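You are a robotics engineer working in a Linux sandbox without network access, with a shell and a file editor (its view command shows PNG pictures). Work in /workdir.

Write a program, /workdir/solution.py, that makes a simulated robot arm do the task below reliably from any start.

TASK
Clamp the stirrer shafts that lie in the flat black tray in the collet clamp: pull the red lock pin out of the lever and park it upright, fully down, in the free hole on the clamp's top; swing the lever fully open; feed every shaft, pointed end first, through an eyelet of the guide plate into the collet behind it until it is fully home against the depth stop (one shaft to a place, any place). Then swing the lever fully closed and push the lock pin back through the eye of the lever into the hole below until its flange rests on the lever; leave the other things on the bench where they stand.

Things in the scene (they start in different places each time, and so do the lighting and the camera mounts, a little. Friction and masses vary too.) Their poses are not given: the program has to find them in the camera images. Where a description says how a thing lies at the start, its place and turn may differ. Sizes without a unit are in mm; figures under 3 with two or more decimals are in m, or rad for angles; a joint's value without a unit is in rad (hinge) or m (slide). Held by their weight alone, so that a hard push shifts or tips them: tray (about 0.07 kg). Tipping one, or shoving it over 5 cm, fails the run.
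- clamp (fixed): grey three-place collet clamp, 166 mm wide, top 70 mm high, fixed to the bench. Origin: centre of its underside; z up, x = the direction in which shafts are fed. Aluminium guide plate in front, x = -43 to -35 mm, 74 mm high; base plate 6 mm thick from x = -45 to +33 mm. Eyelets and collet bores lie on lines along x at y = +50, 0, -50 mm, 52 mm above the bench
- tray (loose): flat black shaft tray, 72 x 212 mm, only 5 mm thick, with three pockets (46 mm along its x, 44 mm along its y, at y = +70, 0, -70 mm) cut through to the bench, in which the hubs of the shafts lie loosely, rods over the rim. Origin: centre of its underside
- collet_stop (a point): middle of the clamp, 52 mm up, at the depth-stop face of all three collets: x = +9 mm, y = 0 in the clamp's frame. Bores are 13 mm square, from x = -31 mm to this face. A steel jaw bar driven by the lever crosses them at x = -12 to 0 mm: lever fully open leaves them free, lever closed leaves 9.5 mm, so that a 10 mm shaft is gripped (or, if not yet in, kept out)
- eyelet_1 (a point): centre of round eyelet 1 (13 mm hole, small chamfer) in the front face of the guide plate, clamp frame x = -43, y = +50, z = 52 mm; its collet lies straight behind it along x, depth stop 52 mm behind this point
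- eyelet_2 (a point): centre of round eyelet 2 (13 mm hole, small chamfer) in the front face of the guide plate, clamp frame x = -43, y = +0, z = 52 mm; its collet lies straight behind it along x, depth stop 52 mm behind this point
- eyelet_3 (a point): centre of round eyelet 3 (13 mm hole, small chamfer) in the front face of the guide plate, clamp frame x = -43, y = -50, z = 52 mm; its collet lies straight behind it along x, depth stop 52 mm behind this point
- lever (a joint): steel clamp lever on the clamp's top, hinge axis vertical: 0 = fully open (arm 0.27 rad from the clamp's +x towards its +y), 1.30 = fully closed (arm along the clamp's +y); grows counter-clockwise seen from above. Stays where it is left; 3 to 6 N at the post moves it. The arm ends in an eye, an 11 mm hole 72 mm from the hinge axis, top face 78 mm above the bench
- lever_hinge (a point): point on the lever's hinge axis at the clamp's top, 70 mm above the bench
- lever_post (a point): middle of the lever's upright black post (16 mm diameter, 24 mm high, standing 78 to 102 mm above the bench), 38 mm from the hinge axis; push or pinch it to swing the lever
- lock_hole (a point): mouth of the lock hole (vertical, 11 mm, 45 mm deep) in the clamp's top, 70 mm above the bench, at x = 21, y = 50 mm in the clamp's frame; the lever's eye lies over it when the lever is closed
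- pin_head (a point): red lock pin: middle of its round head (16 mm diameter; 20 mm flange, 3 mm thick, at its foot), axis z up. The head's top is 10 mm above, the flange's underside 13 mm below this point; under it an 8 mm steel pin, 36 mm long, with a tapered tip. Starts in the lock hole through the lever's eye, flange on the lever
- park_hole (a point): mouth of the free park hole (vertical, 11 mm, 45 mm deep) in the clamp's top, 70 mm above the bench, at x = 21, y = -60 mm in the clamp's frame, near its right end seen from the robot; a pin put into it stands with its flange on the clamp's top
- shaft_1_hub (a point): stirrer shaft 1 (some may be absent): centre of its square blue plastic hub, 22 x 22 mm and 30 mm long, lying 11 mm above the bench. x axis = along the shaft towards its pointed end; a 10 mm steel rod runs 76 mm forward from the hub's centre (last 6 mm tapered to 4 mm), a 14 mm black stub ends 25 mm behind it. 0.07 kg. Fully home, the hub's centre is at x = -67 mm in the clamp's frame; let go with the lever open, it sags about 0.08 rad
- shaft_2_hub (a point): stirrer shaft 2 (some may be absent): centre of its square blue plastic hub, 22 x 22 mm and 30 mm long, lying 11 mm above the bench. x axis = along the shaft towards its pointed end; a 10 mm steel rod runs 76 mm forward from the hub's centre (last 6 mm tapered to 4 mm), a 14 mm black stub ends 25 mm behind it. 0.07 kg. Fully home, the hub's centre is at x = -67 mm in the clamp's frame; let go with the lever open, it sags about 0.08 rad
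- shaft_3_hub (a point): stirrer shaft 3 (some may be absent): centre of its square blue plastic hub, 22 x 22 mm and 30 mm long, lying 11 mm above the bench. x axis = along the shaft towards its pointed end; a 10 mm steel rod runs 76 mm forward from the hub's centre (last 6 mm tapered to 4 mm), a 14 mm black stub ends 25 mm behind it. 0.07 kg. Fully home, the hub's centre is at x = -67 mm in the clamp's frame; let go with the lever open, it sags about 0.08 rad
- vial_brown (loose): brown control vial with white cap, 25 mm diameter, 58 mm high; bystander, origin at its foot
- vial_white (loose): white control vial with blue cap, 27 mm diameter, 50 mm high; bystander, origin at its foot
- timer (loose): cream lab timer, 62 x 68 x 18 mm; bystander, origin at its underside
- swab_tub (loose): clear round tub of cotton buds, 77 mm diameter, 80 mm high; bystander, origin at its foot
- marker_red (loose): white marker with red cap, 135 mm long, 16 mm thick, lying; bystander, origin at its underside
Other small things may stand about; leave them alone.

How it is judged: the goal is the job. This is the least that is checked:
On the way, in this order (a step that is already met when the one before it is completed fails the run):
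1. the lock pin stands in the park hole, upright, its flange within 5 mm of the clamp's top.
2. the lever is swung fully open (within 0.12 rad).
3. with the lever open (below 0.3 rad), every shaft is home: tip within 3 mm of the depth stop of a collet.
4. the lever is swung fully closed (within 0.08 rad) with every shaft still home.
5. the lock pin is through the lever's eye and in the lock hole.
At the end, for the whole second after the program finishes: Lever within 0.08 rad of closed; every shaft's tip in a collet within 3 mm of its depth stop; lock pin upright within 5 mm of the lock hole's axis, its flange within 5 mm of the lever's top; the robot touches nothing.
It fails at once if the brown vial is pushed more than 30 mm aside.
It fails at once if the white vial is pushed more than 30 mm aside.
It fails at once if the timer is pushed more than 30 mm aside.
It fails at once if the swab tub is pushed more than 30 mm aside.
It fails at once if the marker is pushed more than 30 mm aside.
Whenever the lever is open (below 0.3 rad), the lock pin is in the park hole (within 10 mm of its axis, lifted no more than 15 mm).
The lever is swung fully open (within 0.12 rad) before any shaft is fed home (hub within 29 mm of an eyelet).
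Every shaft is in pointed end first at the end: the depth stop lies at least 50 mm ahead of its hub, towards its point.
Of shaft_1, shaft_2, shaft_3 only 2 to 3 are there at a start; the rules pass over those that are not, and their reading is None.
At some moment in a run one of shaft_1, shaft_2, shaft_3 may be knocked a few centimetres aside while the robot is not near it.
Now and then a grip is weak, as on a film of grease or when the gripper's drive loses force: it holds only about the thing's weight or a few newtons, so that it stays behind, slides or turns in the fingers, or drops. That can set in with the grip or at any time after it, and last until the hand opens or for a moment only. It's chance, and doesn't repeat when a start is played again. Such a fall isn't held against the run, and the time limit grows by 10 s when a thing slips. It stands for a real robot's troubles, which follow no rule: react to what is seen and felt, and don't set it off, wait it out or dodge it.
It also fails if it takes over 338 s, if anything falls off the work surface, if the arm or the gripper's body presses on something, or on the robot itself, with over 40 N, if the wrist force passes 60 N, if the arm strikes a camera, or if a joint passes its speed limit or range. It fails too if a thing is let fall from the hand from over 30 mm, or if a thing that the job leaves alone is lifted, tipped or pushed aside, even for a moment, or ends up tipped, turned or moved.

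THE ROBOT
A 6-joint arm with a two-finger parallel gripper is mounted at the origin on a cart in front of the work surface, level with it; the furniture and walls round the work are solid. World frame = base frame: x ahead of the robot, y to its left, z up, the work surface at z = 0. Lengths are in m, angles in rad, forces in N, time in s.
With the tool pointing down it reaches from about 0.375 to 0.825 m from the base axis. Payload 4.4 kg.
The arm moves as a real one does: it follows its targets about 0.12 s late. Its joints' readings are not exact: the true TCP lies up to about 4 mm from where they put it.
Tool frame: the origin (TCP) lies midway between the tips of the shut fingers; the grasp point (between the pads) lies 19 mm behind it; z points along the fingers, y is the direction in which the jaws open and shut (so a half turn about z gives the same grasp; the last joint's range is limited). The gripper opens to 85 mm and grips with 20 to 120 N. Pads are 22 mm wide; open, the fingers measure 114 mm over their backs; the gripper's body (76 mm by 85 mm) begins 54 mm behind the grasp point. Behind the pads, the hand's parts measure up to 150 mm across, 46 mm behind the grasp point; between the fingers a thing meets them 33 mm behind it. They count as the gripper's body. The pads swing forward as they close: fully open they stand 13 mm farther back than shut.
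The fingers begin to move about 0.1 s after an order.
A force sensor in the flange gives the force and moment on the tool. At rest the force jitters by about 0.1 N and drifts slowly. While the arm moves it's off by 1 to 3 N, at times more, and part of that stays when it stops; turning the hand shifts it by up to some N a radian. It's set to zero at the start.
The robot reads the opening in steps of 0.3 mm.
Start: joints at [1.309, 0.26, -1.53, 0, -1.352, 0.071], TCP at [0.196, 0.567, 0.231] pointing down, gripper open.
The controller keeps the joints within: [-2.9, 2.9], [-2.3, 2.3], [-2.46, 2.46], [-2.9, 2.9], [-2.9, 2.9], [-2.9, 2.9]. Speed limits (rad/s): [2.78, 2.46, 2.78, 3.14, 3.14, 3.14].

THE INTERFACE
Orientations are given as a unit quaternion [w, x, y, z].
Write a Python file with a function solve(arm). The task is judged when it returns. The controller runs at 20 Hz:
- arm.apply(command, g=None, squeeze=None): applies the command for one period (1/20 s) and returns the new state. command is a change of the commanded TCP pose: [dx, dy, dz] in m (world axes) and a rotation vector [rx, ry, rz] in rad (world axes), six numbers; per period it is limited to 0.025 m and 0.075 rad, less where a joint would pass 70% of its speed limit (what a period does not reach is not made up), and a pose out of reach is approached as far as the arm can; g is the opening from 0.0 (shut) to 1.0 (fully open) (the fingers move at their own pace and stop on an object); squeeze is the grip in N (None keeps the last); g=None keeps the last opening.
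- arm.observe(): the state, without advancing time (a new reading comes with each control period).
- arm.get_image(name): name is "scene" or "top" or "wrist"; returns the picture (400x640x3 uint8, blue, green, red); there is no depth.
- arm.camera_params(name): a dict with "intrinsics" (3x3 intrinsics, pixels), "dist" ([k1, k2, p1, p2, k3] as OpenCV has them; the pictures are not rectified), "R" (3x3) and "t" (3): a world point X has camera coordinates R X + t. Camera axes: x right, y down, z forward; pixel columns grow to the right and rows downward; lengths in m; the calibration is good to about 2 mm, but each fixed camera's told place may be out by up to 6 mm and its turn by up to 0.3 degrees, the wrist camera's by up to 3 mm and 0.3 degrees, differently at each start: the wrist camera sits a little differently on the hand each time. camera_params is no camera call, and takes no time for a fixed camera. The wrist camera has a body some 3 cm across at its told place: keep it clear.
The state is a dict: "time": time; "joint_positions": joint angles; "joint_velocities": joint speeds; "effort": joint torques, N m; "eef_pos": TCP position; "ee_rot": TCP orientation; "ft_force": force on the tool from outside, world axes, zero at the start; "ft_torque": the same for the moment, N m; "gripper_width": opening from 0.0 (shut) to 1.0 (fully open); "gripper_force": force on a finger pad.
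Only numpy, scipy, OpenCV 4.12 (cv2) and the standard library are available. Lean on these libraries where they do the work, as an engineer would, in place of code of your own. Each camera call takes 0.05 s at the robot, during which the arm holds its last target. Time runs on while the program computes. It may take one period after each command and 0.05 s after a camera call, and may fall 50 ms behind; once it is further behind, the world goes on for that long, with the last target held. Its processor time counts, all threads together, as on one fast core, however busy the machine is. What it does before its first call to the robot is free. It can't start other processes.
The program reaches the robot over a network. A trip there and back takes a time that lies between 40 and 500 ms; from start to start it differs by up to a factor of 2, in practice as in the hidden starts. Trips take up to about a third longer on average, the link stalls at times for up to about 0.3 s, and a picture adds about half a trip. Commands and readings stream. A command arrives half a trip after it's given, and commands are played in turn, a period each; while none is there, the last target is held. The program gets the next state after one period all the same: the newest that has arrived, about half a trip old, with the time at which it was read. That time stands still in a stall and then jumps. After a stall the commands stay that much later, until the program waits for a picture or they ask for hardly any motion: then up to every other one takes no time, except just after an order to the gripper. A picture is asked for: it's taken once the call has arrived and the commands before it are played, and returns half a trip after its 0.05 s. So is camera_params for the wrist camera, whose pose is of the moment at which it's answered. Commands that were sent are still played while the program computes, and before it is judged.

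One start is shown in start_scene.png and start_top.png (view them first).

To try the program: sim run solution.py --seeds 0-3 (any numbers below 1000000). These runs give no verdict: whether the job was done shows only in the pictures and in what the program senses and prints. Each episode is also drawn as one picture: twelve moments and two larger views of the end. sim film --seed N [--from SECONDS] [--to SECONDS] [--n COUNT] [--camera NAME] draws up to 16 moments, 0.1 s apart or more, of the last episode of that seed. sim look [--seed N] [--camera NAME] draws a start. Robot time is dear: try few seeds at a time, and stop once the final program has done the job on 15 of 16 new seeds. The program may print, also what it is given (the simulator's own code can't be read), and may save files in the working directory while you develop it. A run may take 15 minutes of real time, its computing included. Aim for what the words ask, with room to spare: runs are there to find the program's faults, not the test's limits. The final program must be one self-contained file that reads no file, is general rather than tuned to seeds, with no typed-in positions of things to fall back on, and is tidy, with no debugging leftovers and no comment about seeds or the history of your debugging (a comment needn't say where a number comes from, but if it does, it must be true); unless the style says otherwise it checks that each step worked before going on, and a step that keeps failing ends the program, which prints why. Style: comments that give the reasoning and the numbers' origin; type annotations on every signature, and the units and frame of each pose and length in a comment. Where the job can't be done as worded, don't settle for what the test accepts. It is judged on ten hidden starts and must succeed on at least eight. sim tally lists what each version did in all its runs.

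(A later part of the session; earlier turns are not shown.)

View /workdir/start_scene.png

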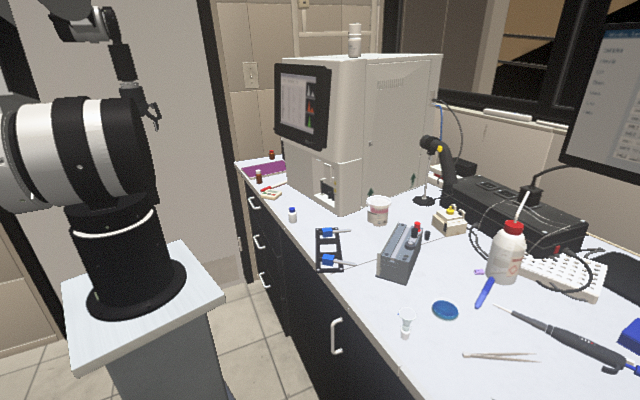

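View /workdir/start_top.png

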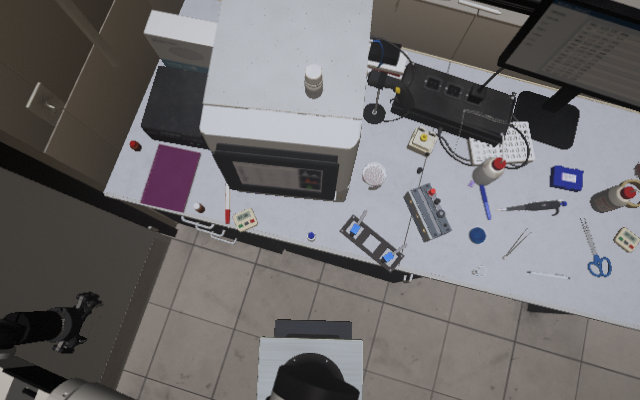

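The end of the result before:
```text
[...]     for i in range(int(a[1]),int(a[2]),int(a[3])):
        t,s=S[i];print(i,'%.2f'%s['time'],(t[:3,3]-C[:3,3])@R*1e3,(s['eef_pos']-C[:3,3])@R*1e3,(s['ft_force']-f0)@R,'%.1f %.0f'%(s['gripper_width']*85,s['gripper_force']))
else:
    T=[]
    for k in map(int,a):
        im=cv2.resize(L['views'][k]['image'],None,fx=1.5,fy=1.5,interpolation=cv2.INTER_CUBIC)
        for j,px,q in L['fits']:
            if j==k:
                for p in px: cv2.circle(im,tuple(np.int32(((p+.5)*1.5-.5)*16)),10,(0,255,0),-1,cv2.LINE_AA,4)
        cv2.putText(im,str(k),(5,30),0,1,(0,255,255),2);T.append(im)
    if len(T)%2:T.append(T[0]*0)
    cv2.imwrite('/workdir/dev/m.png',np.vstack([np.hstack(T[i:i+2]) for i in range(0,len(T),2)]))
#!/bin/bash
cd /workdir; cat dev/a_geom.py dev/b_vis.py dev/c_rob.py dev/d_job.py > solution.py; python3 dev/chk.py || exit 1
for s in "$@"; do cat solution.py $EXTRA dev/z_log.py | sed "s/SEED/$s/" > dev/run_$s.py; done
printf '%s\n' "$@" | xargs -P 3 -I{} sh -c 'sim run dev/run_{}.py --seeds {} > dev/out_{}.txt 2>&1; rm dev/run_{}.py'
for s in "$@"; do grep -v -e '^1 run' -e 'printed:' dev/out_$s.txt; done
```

```bash
cd /workdir; cat dev/f_111.txt dev/f_106.txt; grep -h -i -e shift -e "peak" dev/f_1*.txt; ls pics | tail
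```

```bash
cd /workdir; cat dev/d_job.py
```

```text
seed 111: ran (151.38 s, 2.81 s of it while the program computed)
  peaks (forces smoothed over 0.04 s; joint_speed as a share of its limit): {'wrist_N': 45.16, 'joint_speed': 0.4}
  printed:
    Done: 2 shafts home (at most 0.0 mm short), lever at 1.30 rad, pin down in the lock hole.
seed 111 drawn, picture: /workdir/pics/film_47_111.png
1 run
seed 106: ran (186.44 s, 3.96 s of it while the program computed)
  peaks (forces smoothed over 0.04 s; joint_speed as a share of its limit): {'wrist_N': 26.21, 'joint_speed': 0.4}
  printed:
    56 s: the next shaft lies 36 mm from where it was last seen
    95 s: the grip is not firm; gripping again
    Done: 3 shafts home (at most 0.0 mm short), lever at 1.29 rad, pin down in the lock hole.
seed 106 drawn, picture: /workdir/pics/film_45_106.png
1 run
  peaks (forces smoothed over 0.04 s; joint_speed as a share of its limit): {'wrist_N': 19.7, 'joint_speed': 0.4}
  peaks (forces smoothed over 0.04 s; joint_speed as a share of its limit): {'wrist_N': 16.33, 'joint_speed': 0.4}
  peaks (forces smoothed over 0.04 s; joint_speed as a share of its limit): {'wrist_N': 22.34, 'joint_speed': 0.41}
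  peaks (forces smoothed over 0.04 s; joint_speed as a share of its limit): {'wrist_N': 19.1, 'joint_speed': 0.42}
  peaks (forces smoothed over 0.04 s; joint_speed as a share of its limit): {'wrist_N': 26.09, 'joint_speed': 0.41}
  peaks (forces smoothed over 0.04 s; joint_speed as a share of its limit): {'wrist_N': 22.41, 'joint_speed': 0.4}
  peaks (forces smoothed over 0.04 s; joint_speed as a share of its limit): {'wrist_N': 26.21, 'joint_speed': 0.4}
  peaks (forces smoothed over 0.04 s; joint_speed as a share of its limit): {'wrist_N': 20.75, 'joint_speed': 0.4}
  peaks (forces smoothed over 0.04 s; joint_speed as a share of its limit): {'wrist_N': 22.61, 'joint_speed': 0.41}
  peaks (forces smoothed over 0.04 s; joint_speed as a share of its limit): {'wrist_N': 24.91, 'joint_speed': 0.41}
  peaks (forces smoothed over 0.04 s; joint_speed as a share of its limit): {'wrist_N': 20.32, 'joint_speed': 0.4}
  peaks (forces smoothed over 0.04 s; joint_speed as a share of its limit): {'wrist_N': 45.16, 'joint_speed': 0.4}
  peaks (forces smoothed over 0.04 s; joint_speed as a share of its limit): {'wrist_N': 22.01, 'joint_speed': 0.41}
  peaks (forces smoothed over 0.04 s; joint_speed as a share of its limit): {'wrist_N': 21.84, 'joint_speed': 0.41}
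  peaks (forces smoothed over 0.04 s; joint_speed as a share of its limit): {'wrist_N': 23.15, 'joint_speed': 0.41}
  peaks (forces smoothed over 0.04 s; joint_speed as a share of its limit): {'wrist_N': 19.77, 'joint_speed': 0.4}
look_54.png
look_55.png
look_56.png
look_57.png
look_58.png
look_6.png
look_7.png
look_8.png
look_9.png
part_0_16.png
```

```text
# ---------------------------------------------------------------- the job

ATTEMPTS = 4
HOME_TOLERANCE = 2 * MM  # the task allows 3 mm; the rest is left for the camera's error
SAFE_Z = 0.125  # world, m; fingertips this high pass over pin and post
PIN_CARRY_Z = 0.117  # clamp frame, m; the pin's tip clears the post even after sliding 15 mm
PIN_TURN_Z = 0.16  # world, m; with the fingertips this high the pin is clear however it is held
PIN_PIVOT = 14 * MM * Z  # pin frame, m: the middle of the gripped part, about which it turns
MAX_SLANT = 0.2  # rad; a pin held less askew than this is brought upright by leaning the hand
WAIT_X = PLATE_X - TIP - 10 * MM  # clamp frame; a hub here has its point 10 mm before the plate
HANGING_X = HOME_X - 12 * MM  # clamp frame; from here on, the collet bears a shaft that is let go


def hub_grip(tilt: float) -> Pose:
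    """The tool in the shaft's frame, leaning by tilt (rad) towards the point. The pads' lowest
    corner is 2 mm below the hub's centre, which keeps it 4 mm above the tray."""
    return pose(pitch=tilt) @ pose((11 * abs(np.sin(tilt)) - 2) * MM * Z) @ DOWN


def slant(held: Pose) -> float:
    """Angle (rad) by which the tip of a held pin (tool frame) is swung towards the tool's +x."""
    return float(np.arctan2(-held[0, 2], -held[2, 2]))


def raised(tool: Pose) -> Pose:
    """The tool lifted to SAFE_Z as steeply as it can be while staying in the pads' plane."""
    up = Z - tool[2, 1] * tool[:3, 1]
    return shifted(tool, up * (SAFE_Z - tool[2, 3]) / up[2])


class Job:
    """The steps of the task. Each looks at its result and is repeated if it did not work.
    A hole is a point and a place is a collet's y, both in the clamp's frame, m."""

    def __init__(self, robot: Robot) -> None:
        self.robot = robot
        top = robot.look_from_top()
        self.clamp = find_clamp_roughly(top)
        # The hub nearest the clamp goes first, because fed shafts may come to hang over it.
        spots = sorted((spot for spot in hub_spots(top, 13 * MM) if in_tray(top, spot)),
                       key=lambda spot: norm(spot - self.clamp[:3, 3]))
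        if not 2 <= len(spots) <= 3:
            raise Failure(f"{len(spots)} shafts are in the top picture, not 2 or 3")
        # The place at +y is the tightest for the wrist, so it is only used for a third shaft.
        # Filling from +y lets the hand lean towards the robot over places that are still empty.
        self.places = PLACES[-len(spots):]
        self.hubs = dict(zip(self.places, spots))  # where each place's shaft last lay; world, m

    def run(self) -> None:
        """Do the whole task."""
        self.robot.swing(np.arctan2(self.clamp[1, 3], self.clamp[0, 3]))
        self.robot.travel(self.side_view())
        self.robot.calibrate()
        view = self.move_pin(self.inspect(self.side_view()), LOCK_HOLE, PARK_HOLE)
        for _ in range(2):
            self.swing_lever(view, 0.0)
            self.feed_shafts()
            view = self.swing_lever(self.inspect(self.side_view()), LEVER_CLOSED)
            if all(self.is_home(find_fed_shaft(view, self.clamp, p)) for p in self.places):
                break
        else:
            raise Failure("a shaft does not stay home when the lever is closed")
        self.confirm(self.move_pin(view, PARK_HOLE, LOCK_HOLE))

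    def confirm(self, view: View) -> None:
        """Check in the last picture that locking has disturbed nothing, and say what it shows."""
        angle = find_lever(view, self.clamp)
        shafts = [find_fed_shaft(view, self.clamp, place) for place in self.places]
        if abs(angle - LEVER_CLOSED) > 0.04 or not all(map(self.is_home, shafts)):
            raise Failure("the lever or a shaft has moved while the pin was put back")
        short = max(HOME_X - (inv(self.clamp) @ shaft)[0, 3] for shaft in shafts)
        print(f"Done: {len(shafts)} shafts home (at most {max(short, 0) / MM:.1f} mm short), "
              f"lever at {angle:.2f} rad, pin down in the lock hole.")

    # ---- looking at the clamp

    def side_view(self) -> Pose:
        """Tool pose that shows the whole clamp, turned as for the work on pin and lever."""
        return self.clamp @ pose((0.015, -0.035, 0.14), np.pi / 2) @ DOWN

    def front_view(self) -> Pose:
        """Tool pose that shows the clamp and the fed hubs, turned as for feeding."""
        return roomiest(self.clamp @ pose((-0.05, 0, 0.06), roll=roll) @ pose(0.075 * Z) @ DOWN
                        for roll in np.arange(0, 0.41, 0.05))

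    def inspect(self, tool: Pose) -> View:
        """Look at the clamp from a tool pose and renew its pose. Measured with the hand turned
        as in the next step, most errors of the joint readings and camera mount cancel."""
        self.robot.fingers(FULL_GAP, wait=False)
        self.robot.travel(tool)
        for _ in range(2):
            view = self.robot.look()
            clamp, share = find_clamp(view, self.clamp)
            if share > 0.6:  # three screws do; the parked pin hides the fourth
                self.clamp = clamp
                return view
            self.robot.move(shifted(tool, 0.02 * Z))
        raise Failure("the clamp's screws cannot be found in the wrist picture")

    def let_go(self) -> None:
        """Open just enough to fit between fed hubs, and draw back until clear of the clamp."""
        self.robot.fingers(31 * MM)
        tool = self.robot.target
        if tool[2, 3] < SAFE_Z:
            self.robot.withdraw((raised(tool) - tool)[:3, 3])

    # ---- the pin

    def seat(self, hole: Array) -> Pose:
        """The pin's pose when fully down in a hole. It is turned so that the jaws work along
        the clamp's x, which keeps them away from post and hinge."""
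        return self.clamp @ pose(hole, np.pi / 2)

    def over_hole(self, hole: Array, height: float, held: Pose) -> Pose:
        """Tool pose that has the held pin (tool frame) upright, its tip height (m) over a hole."""
        return self.seat(hole) @ pose((PIN_LENGTH + height) * Z) @ inv(held)

    def pin_in(self, view: View, hole: Array) -> Optional[Pose]:
        """The pin's pose if it stands in that hole. From above its height hardly shows, so the
        seated pose, into which a free pin falls, is tried first and has to fit well."""
        # Trials as (height above the seat in mm, share of the outline that has to be found).
        for z, needed in ((0, 0.7), (10, 0.75), (20, 0.75), (28, 0.7), (0, 0.5)):
            guesses = [self.seat(hole) @ pose(np.array([x, y, z]) * MM)
                       for x, y in product((-1, 1), repeat=2)]
            spread = (MM, MM, (0.2 + z / 10) * MM, 0.02, 0.02, 1e-4)
            pin = find_pin(view, guesses, spread, needed, pin_head_outline)
            if pin is not None:
                return pin
        return None

    def move_pin(self, view: View, source: Array, goal: Array) -> View:
        """Bring the pin from one hole to the other. Takes and returns a fresh side view."""
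        for attempt in range(ATTEMPTS + 1):
            pin, hole = self.pin_in(view, goal), goal
            if pin is not None and (inv(self.seat(goal)) @ pin)[2, 3] < 2.5 * MM:
                return view
            if attempt == ATTEMPTS:
                break
            if attempt:
                self.robot.note("the pin is not down in its hole yet; trying again")
            if pin is None:
                pin, hole = self.pin_in(view, source), source
            held = self.recover_pin() if pin is None else self.pull_pin(pin, hole)
            if held is not None:
                self.insert_pin(held, goal)
            self.let_go()
            view = self.inspect(self.side_view())
        raise Failure("the pin could not be put fully into its hole")

    def pull_pin(self, pin: Pose, hole: Array) -> Optional[Pose]:
        """Draw the pin out of a hole; return it in the tool frame, or None if it stayed behind."""
        robot = self.robot
        upright = shifted(self.seat(hole), (pin - self.seat(hole))[:3, 3])
        grip = upright @ pose(6 * MM * Z) @ DOWN  # fingertips 3 mm above the flange
        robot.fingers(31 * MM, wait=False)
        robot.move(shifted(grip, 28 * MM * Z))
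        robot.move(grip, 0.02)
        robot.hold(0.3)
        if not robot.grip(PIN_WIDTH):
            return None
        held = inv(robot.tool) @ upright
        held[1, 3] = 0.0  # the pads centre it
        # The grip is checked with the tip still in the hole, where a slipping pin falls back.
        rise = (self.over_hole(hole, -12 * MM, held) - robot.target)[2, 3]
        robot.withdraw(max(rise, 4 * MM) * Z)
        robot.catch_up()
        if not robot.holds(PIN_WIDTH):
            return None
        robot.move(self.over_hole(hole, PIN_CARRY_Z - hole[2], held), 0.04)
        return held

    def insert_pin(self, held: Pose, hole: Array) -> None:
        """Push the held pin (tool frame) down a hole. Returns with it in, or dropped."""
        robot = self.robot
        # The pads fix the pin across the jaws, so a miss is searched for along them.
        for offset in (0, 2.5, -2.5, 0):
            if norm((robot.target - self.seat(hole))[:2, 3]) > 20 * MM:
                robot.move(self.over_hole(hole, PIN_CARRY_Z - hole[2], held))
                robot.move(self.over_hole(hole, 10 * MM, held))
            held = self.held_pin(held)
            if held is not None and abs(slant(held)) > MAX_SLANT:
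                robot.withdraw((PIN_TURN_Z - robot.target[2, 3]) * Z)
                held = self.right_pin(held)
            elif held is not None:
                robot.move(self.over_hole(hole + offset * MM * Y, 2 * MM, held), 0.01)
                # Slowly through the mouth and the eye, and slowest onto the flange's seat.
                stages = [(15 * MM, 3 * MM), (35 * MM, 6 * MM), (PIN_LENGTH + 2.5 * MM, MM)]
                depth = robot.press(-self.clamp[:3, 2], stages, 8) - 2 * MM
                if depth > PIN_LENGTH / 2 or robot.is_empty():
                    return
                robot.withdraw((depth + 10 * MM) * Z)
            if held is None:
                return
        raise Failure("the pin keeps catching at the mouth of its hole")

    def held_pin(self, held: Pose) -> Optional[Pose]:
        """The pin in the tool frame, given where it was in it; None if the hand is empty. That it
        has not slid is tried first: one picture tells its distance less well than the grip did."""
        view = self.robot.look(exact=False)
        if self.robot.is_empty():
            return None
        # Ever wider searches: shifts along the pin's x and z (mm), turns (rad), the spread
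        # of z (m), and the share of the outline that has to be found.
        for xs, zs, turns, give, needed in (
                ((-2, 2), (0,), (0, -0.1, 0.1), 0.3 * MM, 0.7),
                ((-2, 2), (3, 0, -4, -8), (0, -0.2, 0.2), 2 * MM, 0.7),
                ((-8, -4, 0, 4, 8), (0, -6), np.arange(-1, 1.1, 0.2), 2 * MM, 0.6)):
            guesses = [view.tool @ held @ pose(PIN_PIVOT + np.array([x, 0, z]) * MM, pitch=turn)
                       @ pose(-PIN_PIVOT) for x, z, turn in product(xs, zs, turns)]
            spread = (2 * MM, 0.5 * MM, give, 0.003, 0.05, 1e-4)
            pin = find_pin(view, guesses, spread, needed, held_pin_outline)
            if pin is not None:
                return inv(view.tool) @ pin
        return held  # felt but not made out: the force guard has to catch a miss

    def recover_pin(self) -> Optional[Pose]:
        """Pick up a dropped pin by its head; return it, upright again, in the tool frame."""
        robot = self.robot
        robot.note("the pin has been dropped; looking for it")
        # Offsets from the side view (clamp axes, m), as the clamp or a finger may hide the pin.
        for offset in ((0, 0, 0.1), (0.03, -0.09, 0.08), (0.03, 0.05, 0.1)):
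            robot.travel(shifted(self.side_view(), self.clamp[:3, :3] @ offset))
            first = robot.look()
            pin = find_lying_pin(first, self.clamp)
            if pin is not None:
                break
        else:
            raise Failure("the pin is in neither hole and is not to be seen around the clamp")
        # side is +1 if the tip will point to the tool's +x; the other grip would turn further.
        side = -1 if pin[:3, 2] @ self.clamp[:3, 1] > 0 else 1

        def grip_of(lying: Pose) -> Pose:
            yaw = np.arctan2(-side * lying[1, 2], -side * lying[0, 2])
            return pose(carry(lying, 16 * MM * Z) - 5 * MM * Z, yaw) @ DOWN

        robot.travel(raised(grip_of(pin)) @ pose(-0.02 * Z))
        pin, _ = fit([first, robot.look()], pin_outline, pin, LYING_PIN_SPREAD, (8, 6, 4, 3, 2))
        robot.fingers(28 * MM, wait=False)
        robot.travel(shifted(grip_of(pin), 22 * MM * Z))
        stages = [(16 * MM, 3 * MM), (22 * MM, MM)]  # slowly where the fingertips may touch down
        if robot.press(-Z, stages, 4) < 18 * MM or not robot.grip(PIN_WIDTH):
            return None
        held = inv(robot.tool) @ pin @ pose(yaw=0 if side > 0 else np.pi)
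        held[1, 3] = 0.0
        robot.withdraw((PIN_TURN_Z - robot.target[2, 3]) * Z)
        return self.right_pin(held)

    def right_pin(self, held: Pose) -> Optional[Pose]:
        """Turn the held pin (tool frame) in line with the fingers: its tip is set against an end
        face of the clamp and its head is led round the tip, turning between the pads."""
        robot = self.robot

        def swung(part: float, standoff: float = 0.0) -> Pose:
            """Tool pose at a part (0 to 1) of the turn, the tip standoff (m) from the face."""
            # A level pin would only be pushed along its length, so at first the hand leans.
            lean, left = np.sign(slant(held)) * max(abs(slant(held)) - 1.1, 0), 1 - part
            angle = (slant(held) - lean) * left
            arm = PIN_PIVOT[2] + PIN_LENGTH - 3 * MM
            y = 87 * MM + standoff + arm * abs(np.sin(angle))  # end face plus the shank's radius
            z = 53 * MM + arm * min(np.cos(angle), 0.87)  # ends level, not pulling the pin out
            at = (HINGE[0], -np.sign(slant(held)) * y, z)
            return self.clamp @ pose(at, np.pi / 2) @ DOWN @ pose(pitch=-lean * left) @ inv(pivot)

        for _ in range(3):
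            pivot = pose(carry(held, PIN_PIVOT))  # tool frame
            start = swung(0, 8 * MM)
            robot.travel(shifted(start, (PIN_TURN_Z - start[2, 3]) * Z))
            robot.resynchronise()
            robot.move(start, 0.04)
            robot.move(swung(0), 0.008)
            robot.follow(swung, 4.0)
            back = -np.sign(slant(held)) * 8 * MM * self.clamp[:3, 1]
            robot.withdraw((PIN_TURN_Z - robot.target[2, 3]) * Z + back)
            held = self.held_pin(pivot @ DOWN @ pose(-PIN_PIVOT))
            if held is None or abs(slant(held)) < MAX_SLANT:
                return held
        raise Failure("the pin could not be turned upright in the fingers")

    # ---- the lever

    def swing_lever(self, view: View, goal: float) -> View:
        """Push the lever to one end (joint value, rad). Takes and returns a fresh side view."""
        for attempt in range(ATTEMPTS + 1):
            angle = find_lever(view, self.clamp)
            # Closed to 0.02 rad, the eye is within 1.5 mm of the lock hole and the pin fits.
            if abs(angle - goal) < (0.02 if goal == LEVER_CLOSED else 0.06):
                return view
            if attempt == ATTEMPTS:
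                break
            self.push_lever(angle, goal)
            self.let_go()
            view = self.inspect(self.side_view())
        raise Failure(f"the lever stays at {angle:.2f} rad and does not reach {goal:.2f}")

    def push_lever(self, start: float, goal: float) -> None:
        """Lead the post from one joint value to another (rad) between loosely set pads. They
        push it along its arc and let it slide across, so errors in the arc cannot jam it."""
        robot, sign = self.robot, 1 if goal == LEVER_CLOSED else -1

        def at_post(angle: float) -> Pose:
            return lever_frame(self.clamp, angle) @ pose((POST_RADIUS, 0, 17 * MM)) @ DOWN

        robot.fingers(31 * MM, wait=False)
        robot.move(shifted(at_post(start), 28 * MM * Z))
        robot.move(at_post(start), 0.02)
        robot.fingers(19 * MM, wait=False)
        near = goal - sign * min(0.02, abs(goal - start))
        robot.follow(lambda part: at_post(start + part * (near - start)),
                     0.6 + abs(near - start) / 0.38)
        # Creep on until the end stop adds 6 N to the lever's own friction.
        zero = robot.hold(robot.lag)
        stride = MM / POST_RADIUS * PERIOD / max(robot.lag, 0.35)
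        for angle in np.arange(near, goal + sign * 0.13, sign * stride):
            robot.step(at_post(angle))
            ahead = -sign * robot.target[:3, 1]
            if (zero - robot.state["ft_force"]) @ ahead > 6:
                robot.relax(ahead)
                return

    # ---- the shafts

    def in_bore(self, place: float, x: float, roll: float) -> Pose:
        """A shaft on a collet's axis, its hub at x (clamp frame, m) and rolled by roll (rad)."""
        return self.clamp @ pose((x, place, BORE_Z), roll=roll)

    def is_home(self, shaft: Optional[Pose]) -> bool:
        """Whether there is a fed shaft and its point is at the depth stop."""
        return shaft is not None and (inv(self.clamp) @ shaft)[0, 3] > HOME_X - HOME_TOLERANCE

    def feed_shafts(self) -> None:
        """Work on the first place without a shaft home, until one picture shows all home."""
        tries = dict.fromkeys(self.places, 0)
        while True:
            view = self.inspect(self.front_view())
            fed = {place: find_fed_shaft(view, self.clamp, place) for place in self.places}
            place = next((p for p in self.places if not self.is_home(fed[p])), None)
            if place is None:
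                return
            tries[place] += 1
            if tries[place] > ATTEMPTS:
                raise Failure(f"no shaft could be fed home at y = {place / MM:+.0f} mm")
            if tries[place] > 1:
                self.robot.note(f"no shaft is home yet at y = {place / MM:+.0f} mm; trying again")
            shaft = fed.pop(place)
            if shaft is not None and shaft[2, 3] > 33 * MM:  # a lower hub rests on the bench
                self.feed_further(shaft, place)
            else:
                self.feed_new_shaft(place, [p for p in fed if fed[p] is not None])
            self.let_go()

    def feed_new_shaft(self, place: float, filled: list[float]) -> None:
        """One try at picking up a shaft and feeding it. It ends with the shaft well inside the
        collet, lying on the bench or dropped, so that the hand can open safely."""
        robot = self.robot
        shaft = self.locate_shaft(place)
        tilt, roll = self.choose_lean(shaft, place)
        held = self.grip_hub(shaft, tilt)
        if held is None:
            return
        if droop(shaft) < -0.25:  # it leans on the clamp, perhaps with its point in an eyelet
            level = pose(carry(shaft, TIP * X), heading(shaft)) @ pose((-TIP - 18 * MM) * X)
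            robot.move(roomiest(level @ pose(roll=r) @ inv(held) for r in (0, roll)), 0.015)
        # It is carried low, at the height of the bores, so that it cannot fall or swing far.
        lift = self.clamp[2, 3] + BORE_Z - (robot.target @ held)[2, 3]
        robot.withdraw(max(lift, 3 * MM) * Z)
        way = [robot.target]
        if robot.holds(HUB_WIDTH):
            way += self.plan_carry(held, place, roll, filled)
            for waypoint in way[1:]:
                robot.move(waypoint, 0.08)
            if self.thread(held, place, roll):
                return
        if not robot.is_empty():  # it has slipped in the fingers: lay it back to grip it anew
            for waypoint in way[::-1]:
                robot.move(waypoint, 0.08)
            self.lay_down()

    def lay_down(self) -> None:
        """Lower a shaft from the bores' height. The lightest grip lets a drooping one turn back."""
        drop = BORE_Z - HUB_HALF[2]
        self.robot.fingers(0.0, 20.0, wait=False)
        self.robot.press(-Z, [(drop - 12 * MM, 4 * MM), (drop - MM, 2 * MM)], 15)

    def locate_shaft(self, place: float) -> Pose:
        """Find the shaft meant for a place, and end with the hand hovering over it. Two pictures
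        from different sides give its height and slope, which one picture does not."""
        robot = self.robot
        for _ in range(2):
            first, shaft = self.search_shaft(place)
            moved = norm((shaft[:3, 3] - self.hubs[place])[:2])
            if moved > 16 * MM:  # more than the top camera can be out by
                robot.note(f"the next shaft lies {moved / MM:.0f} mm from where it was last seen")
            self.hubs[place] = shaft[:3, 3]
            tilt, _ = self.choose_lean(shaft, place)
            robot.travel(shaft @ hub_grip(tilt) @ pose(-0.08 * Z))
            second = robot.look()
            spread = LYING_SPREAD
            if shaft[2, 2] > np.cos(0.1):  # a hub is either flat or rests well up on something
                shaft = pose(shaft[:3, 3], heading(shaft), droop(shaft))
                spread = (3 * MM, 3 * MM, MM, 0.002, 0.02, 0.05)
            shaft, _ = fit([first, second], shaft_outline, shaft, spread, (8, 6, 4, 3, 2, 2))
            shaft, share = fit([second], shaft_outline, shaft, (MM, MM, 1e-4, 1e-4, 1e-4, 0.02))
            if share > 0.75:
                return shaft
        raise Failure("two pictures of a shaft do not agree")

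    def search_shaft(self, place: float) -> tuple[View, Pose]:
        """Look where the shaft last lay, then from higher up in case it fell on its way."""
        spot = self.hubs[place] * (1, 1, 0)
        wait = carry(self.clamp, (WAIT_X + 0.04, place, 0))

        def rank(hub: Array) -> tuple[bool, float]:
            """Nearest first, but hubs (world, m) that are meant for later places last."""
            later = any(norm(hub - other) < 0.02 for p, other in self.hubs.items() if p < place)
            return later, norm(hub - spot)

        # Looks as (world point, the tool's offset: outwards, leftwards, up; search radius), m.
        for centre, offset, within in ((spot, (-0.05, -0.06, SAFE_Z), 0.045),
                                       ((spot + wait) / 2, (-0.04, -0.02, 0.23), 0.3)):
            tool = pose(centre, np.arctan2(centre[1], centre[0])) @ pose(offset) @ DOWN
            self.robot.travel(roomiest(backed(tool, d) for d in np.arange(0, 0.13, 0.02)))
            view = self.robot.look()
            for found in sorted(hub_spots(view, 13 * MM), key=rank):
                x, y, _ = carry(inv(self.clamp), found)
                is_fed = x > HANGING_X and abs(y) < 0.09
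                if norm((found - spot)[:2]) < within and not is_fed:
                    shaft = find_lying_shaft(view, found)
                    if shaft is not None:
                        return view, shaft
        raise Failure("a shaft is missing from the tray and the bench around it")

    def choose_lean(self, shaft: Pose, place: float) -> tuple[float, float]:
        """The least tilt of the grip and roll about the bore (rad) that give the wrist room at
        both the lying shaft and the place. The rod is round, so the roll does no harm."""
        best, best_room = (0.0, 0.0), 0.0
        options = product(np.arange(-4, 6) * 0.08, np.arange(6) * 0.1)
        for tilt, roll in sorted(options, key=lambda option: 2 * abs(option[0]) + option[1]):
            grip = hub_grip(tilt)
            feeding = [self.in_bore(place, x, roll) @ grip for x in np.linspace(WAIT_X, HOME_X, 3)]
            room = min(map(wrist_room, (shaft @ grip, shaft @ grip @ pose(-0.08 * Z), *feeding)))
            if room > best_room:
                best, best_room = (tilt, roll), room
            if room >= MARGIN:
                break
        if best_room < MARGIN / 4:
            raise Failure("the wrist has no room to pick up and feed this shaft")
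        return best

    def grip_hub(self, shaft: Pose, tilt: float) -> Optional[Pose]:
        """Come down on a hub and grip it; return the shaft in the tool frame if that worked."""
        robot, grip = self.robot, shaft @ hub_grip(tilt)
        robot.fingers(32 * MM, wait=False)
        robot.move(grip @ pose(-19 * MM * Z), 0.045)
        if robot.press(grip[:3, 2], [(19 * MM, 4 * MM)], 5) < 14 * MM or not robot.grip(HUB_WIDTH):
            return None
        # The pads centre and square the hub, leaving it only its place and turn in their plane.
        found = DOWN @ inv(robot.tool) @ shaft
        return DOWN @ pose(found[:3, 3] * (1, 0, 1), pitch=droop(found))

    def held_shaft(self, held: Pose) -> Optional[Pose]:
        """The shaft in the tool frame, given where it was in it; None if it has slipped far."""
        view = self.robot.look(exact=False)
        guesses = [view.tool @ held @ pose(np.array([x, 0, z]) * MM, pitch=turn)
                   for x, z, turn in product((0, -4), (0, -3), (0, -0.07, 0.07, 0.14))]
        shaft = find_shaft(view, guesses, (1.5 * MM, 0.5 * MM, 1.5 * MM, 0.003, 0.03, 0.01))
        if shaft is None or self.robot.is_empty():
            return None
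        seen = inv(view.tool) @ shaft
        change = inv(held) @ seen
        # One picture gives the slope to about 0.03 rad only, so a smaller change is not believed.
        if abs(droop(change)) < 0.045 and norm(change[:3, 3]) < 2.5 * MM:
            return seen @ pose(pitch=-droop(change))
        return seen

    def plan_carry(self, held: Pose, place: float, roll: float, filled: list[float]) -> list[Pose]:
        """The shortest tool path that brings the held shaft (tool frame) in front of a place."""
        start = self.robot.target
        goal = self.in_bore(place, WAIT_X, roll) @ inv(held)
        # Clamp and fed hubs as (front x, middle y, half width, top z) in the clamp's frame, m.
        boxes = [(PLATE_X, 0.0, 0.083, 0.102)] + [(-0.094, y, 0.015, 0.066) for y in filled]
        spine = np.outer(np.linspace(-25 * MM, TIP, 11), X)
        girth = np.where(spine[:, 0] < 18 * MM, 30 * MM, 9 * MM)  # fingers or rod, with a margin

        def is_free(tool: Pose) -> bool:
            x, y, z = carry(inv(self.clamp) @ tool @ held, spine).T
            return not any(((x > front - girth) & (np.abs(y - middle) < half + girth + 4 * MM)
                            & (z < top + 15 * MM)).any() for front, middle, half, top in boxes)

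        def length(path: list[Pose]) -> float:
            return norm(np.diff([tool[:3, 3] for tool in (start, *path)], axis=0), axis=1).sum()

        # Ways round: further back and towards the empty places, or straight back first (m).
        vias = [self.in_bore(y, x, roll) @ inv(held)
                for x in (-0.14, -0.165, -0.19) for y in (place, place - 0.03, place - 0.06)]
        vias += [shifted(start, -back * self.clamp[:3, 0]) for back in (0.03, 0.06)]
        for path in sorted([[goal]] + [[via, goal] for via in vias], key=length):
            if all(map(is_free, along_path([start, *path]))) and wrist_passes([start, *path]):
                return path
        over_the_top = [shifted(tool, 0.06 * Z) for tool in (start, *detour(start, goal))]
        return [*over_the_top, goal]

    def thread(self, held: Pose, place: float, roll: float) -> bool:
        """Feed the held shaft (tool frame) from in front of its place. False means that it is
        back in front of the place, or dropped."""
        robot = self.robot
        # The point's height is what the camera tells least well, so a miss is searched for in z.
        for offset in (0, 3, -3):
            held = self.held_shaft(held)
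            if held is None:
                return False
            start = shifted(self.in_bore(place, WAIT_X + 6 * MM, roll), offset * MM * Z) @ inv(held)
            if wrist_room(start) < MARGIN / 4:
                return False
            robot.move(start, 0.008)
            x = self.push_home(held)
            if x > HANGING_X:
                return True
            if robot.is_empty():
                return False
            robot.withdraw((WAIT_X - x) * self.clamp[:3, 0])
        return False

    def push_home(self, held: Pose) -> float:
        """Feed the held shaft (tool frame) until it meets resistance: slowly where its point
        enters eyelet and collet, slowest at the stop. Returns the hub's x (clamp frame, m)."""
        x = (inv(self.clamp) @ self.robot.target @ held)[0, 3]
        stages = [(-100 * MM - x, 3 * MM), (HOME_X - 2.5 * MM - x, 6 * MM),
                  (HOME_X + 3 * MM - x, MM)]
        return x + self.robot.press(self.clamp[:3, 0], stages, 7)

    def feed_further(self, shaft: Pose, place: float) -> None:
        """Grip a shaft again that hangs in its eyelet short of home, level it and push it on."""
        robot = self.robot
        tilt = max((0.08, 0.16, 0.24, 0.32, 0.4, 0.5),
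                   key=lambda tilt: min(wrist_room(shaft @ hub_grip(tilt)), MARGIN))
        robot.fingers(32 * MM, wait=False)
        robot.travel(shaft @ hub_grip(tilt) @ pose(-0.07 * Z))
        held = self.grip_hub(shaft, tilt)
        if held is not None:
            local = inv(self.clamp) @ shaft
            roll = np.arctan2(local[2, 1], local[2, 2])
            robot.move(self.in_bore(place, local[0, 3], roll) @ inv(held), 0.005)
            x = self.push_home(held)
            if x < HANGING_X and not robot.is_empty():
                robot.withdraw((WAIT_X - x) * self.clamp[:3, 0])
                self.lay_down()


def solve(arm: Any) -> None:
    """Do the task, or print why it had to be given up."""
    try:
        Job(Robot(arm)).run()
    except Failure as failure:
        print(f"Gave up: {failure}.")
```

```bash
cd /workdir; sim film --seed 106 --from 0 --to 56 --n 16 --camera top; sim film --seed 111 --n 16 --camera scene; cat dev/z_log.py
```

```text
picture: /workdir/pics/part_1_106.png
picture: /workdir/pics/part_2_111.png


import pickle, os, traceback
np.set_printoptions(precision=1,suppress=True,linewidth=200)
_LOG=dict(views=[],steps=[],ev=[],fits=[]);_J=[None,None]
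def _fmt(v,rel=True):
    if isinstance(v,np.ndarray) and v.shape==(4,4):
        v=DOWN@v if norm(v[:3,3])<.1 else inv(_J[0].clamp)@v
        return str(np.r_[v[:3,3],heading(v),droop(v),np.arctan2(v[2,1],v[2,2])]*1e3)
    if isinstance(v,(tuple,list)): return '('+' '.join(_fmt(a) for a in v)+')'
    if isinstance(v,float): return '%.3f'%v
    return str(v)[:12]
def _ev(s): _LOG['ev'].append('%6.1f v%d s%d %s'%(_J[1].observe()['time'],len(_LOG['views'])-1,len(_LOG['steps']),s))
def _wrap(o,n):
    f=o[n] if isinstance(o,dict) else getattr(o,n,None)
    if f is None: return
    def g(*a,**k):
        if isinstance(a[0],Job): _J[0]=a[0]
        m=len(_LOG['fits']);r=f(*a,**k);_ev(n+' '+_fmt(r)+(' q=%.2f'%_LOG['fits'][-1][2] if len(_LOG['fits'])>m else ''));return r
    o.__setitem__(n,g) if isinstance(o,dict) else setattr(o,n,g)
for n in 'run pin_in held_pin choose_lean grip_hub held_shaft plan_carry right_pin locate_shaft thread insert_pin pull_pin feed_further move_pin swing_lever push_home recover_pin'.split(): _wrap(Job,n)
for n in 'find_lever find_lying_pin find_lying_shaft find_fed_shaft'.split(): _wrap(globals(),n)
_bf=best_fit
def best_fit(v,o,g,s):
    r=_bf(v,o,g,s);_LOG['fits'].append((len(_LOG['views'])-1,edge_pixels(v,o,r[0])[1],r[1]))
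    if o is pads_outline:_ev('pads %s %.2f'%(difference(np.eye(4),r[0])*1e3,r[1]))
    return r
_fc=find_clamp
def find_clamp(v,c):
    r=_fc(v,c);_ev('clamp '+_fmt(r));_LOG['fits'].append((len(_LOG['views'])-1,edge_pixels(v,clamp_outline,r[0])[1],r[1]));_LOG['views'][-1]['clamp']=r[0];return r
_lk=Robot.look
def _look(s,*a,**k):
    v=_lk(s,*a,**k);_LOG['views'].append({k:x for k,x in v.__dict__.items() if k!='smooth'});return v
Robot.look=_look
_st=Robot.step
def _step(s,t): _st(s,t);_LOG['steps'].append((t,s.state))
Robot.step=_step
_ss=Job.search_shaft
def _s2(s,p):
    r=_ss(s,p);_ev('moved %.0f'%(norm((r[1][:3,3]-s.hubs[p])[:2])*1e3));return r
Job.search_shaft=_s2
_ho=Robot.holds
def _h2(s,w):
    r=_ho(s,w)
    if not r:_ev('WEAK gap %.1f force %.1f'%(s.gap*1e3,s.state['gripper_force']))
    return r
Robot.holds=_h2
_solve=solve
def solve(arm):
    _J[1]=arm
    try: _solve(arm)
    except Exception: print(traceback.format_exc()[-900:])
    finally:
        if _J[0]: _LOG['clamp']=_J[0].clamp;print('lag %.2f'%_J[0].robot.lag,len(_J[0].places),'shafts','room %.0f'%(1e3*min(wrist_room(t) for t,_ in _LOG['steps'][::10])),[' '.join(e.split()[:1]+e.split()[3:]) for e in _LOG['ev'] if any(k in e for k in ('moved','WEAK','False','further','held_shaft None','grip_hub None','pull_pin None','recover'))])
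        pickle.dump(_LOG,open('/workdir/dev/log_SEED.pkl','wb'))
```

View /workdir/pics/part_1_106.png

View /workdir/pics/part_2_111.png

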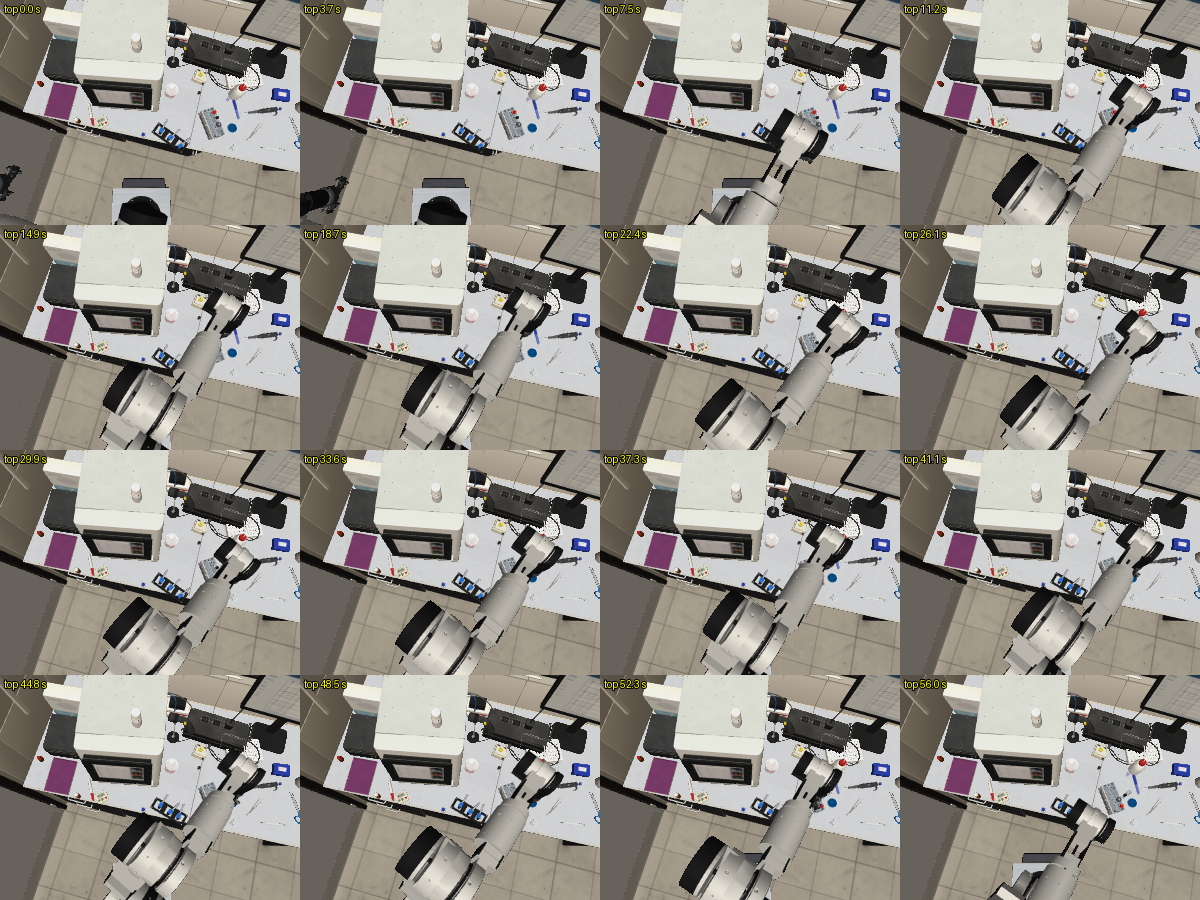

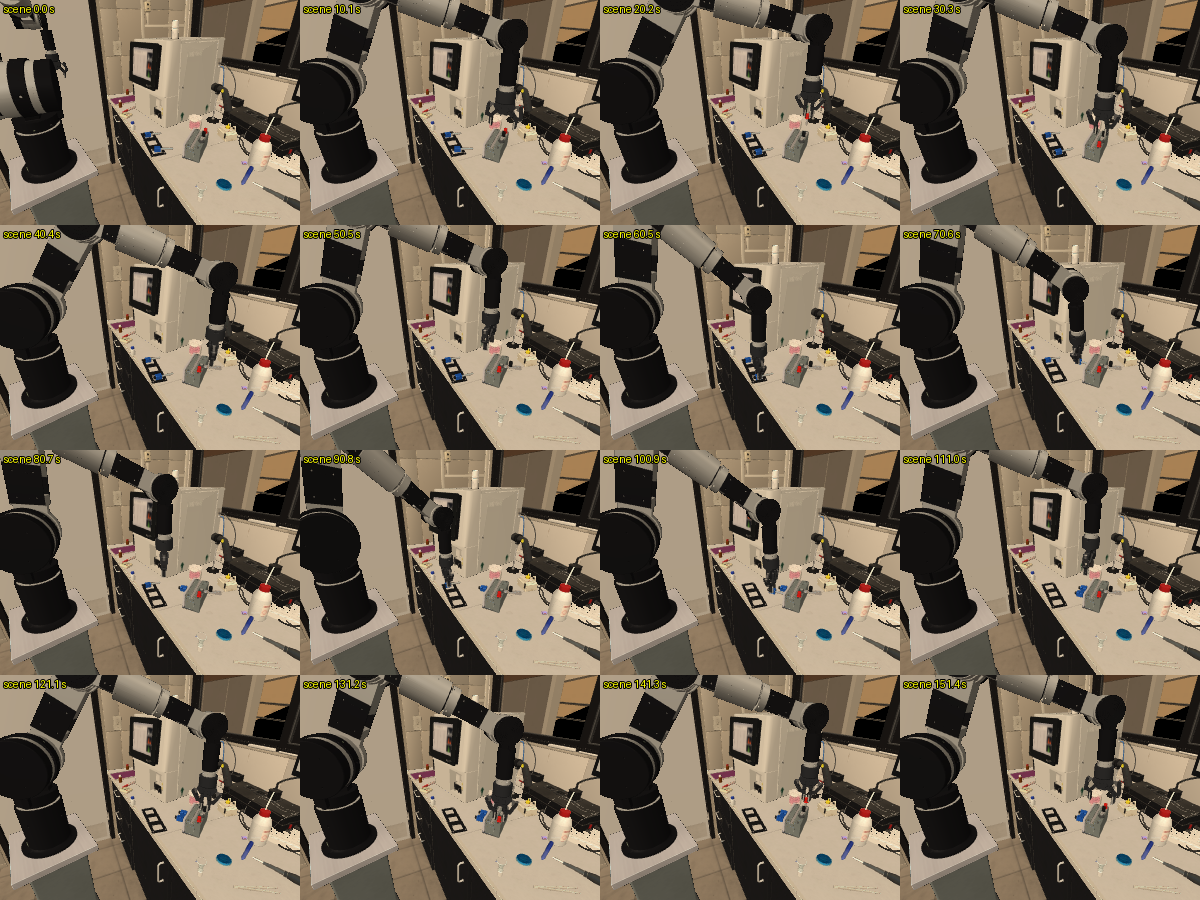

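```bash
cd /workdir; python3 -c "
import cv2,numpy as np
im=cv2.imread('pics/part_1_106.png')
T=[]
for k in (0,9,11,13):
    r,c=divmod(k,4);t=im[r*225:(r+1)*225,c*300:(c+1)*300][80:170,135:260]
    t=cv2.resize(t,None,fx=5,fy=5,interpolation=cv2.INTER_CUBIC);cv2.putText(t,'%.1f s'%(k*56/15),(5,30),0,1,(0,255,255),2);T.append(t)
cv2.imwrite('dev/m.png',np.vstack([np.hstack(T[:2]),np.hstack(T[2:])]))"
```

View /workdir/dev/m.png

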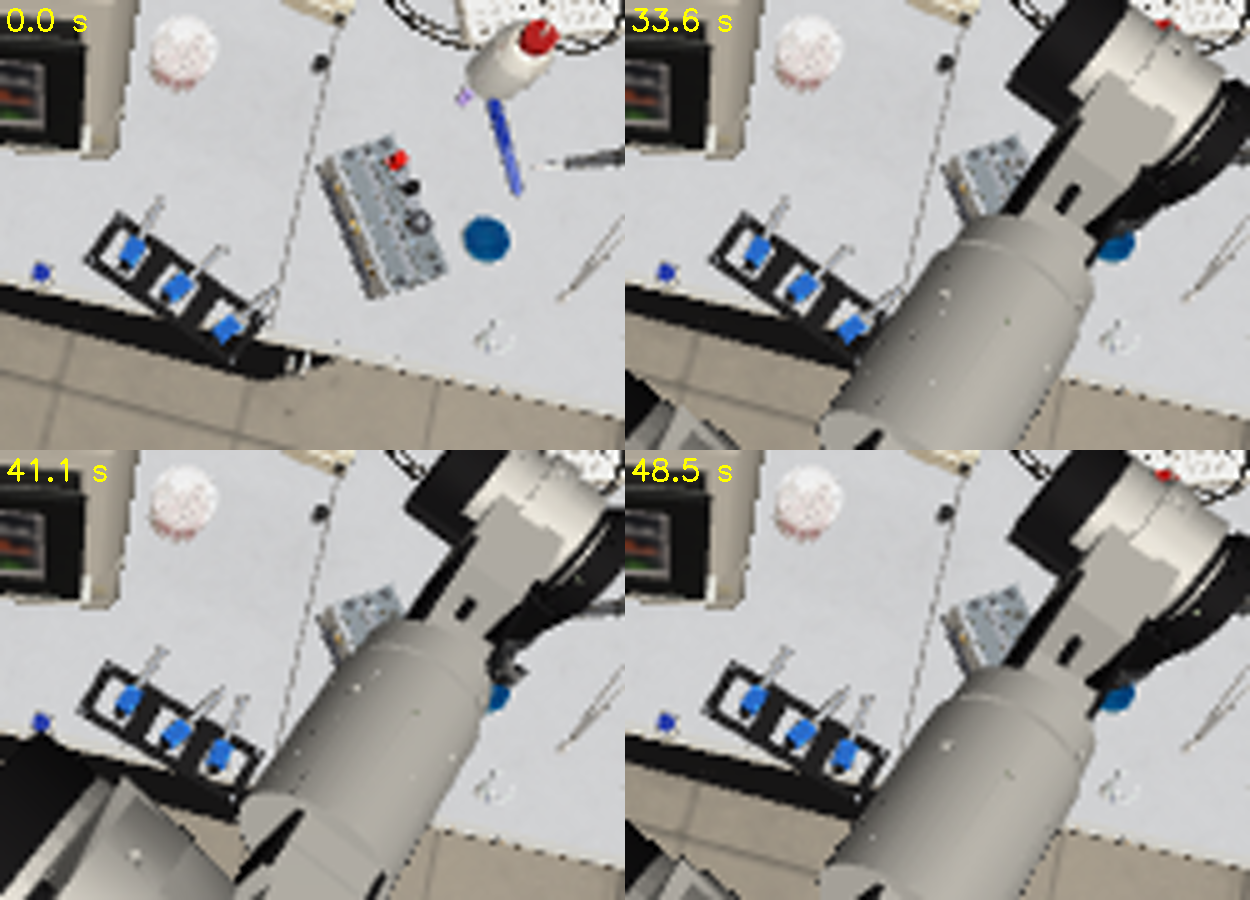

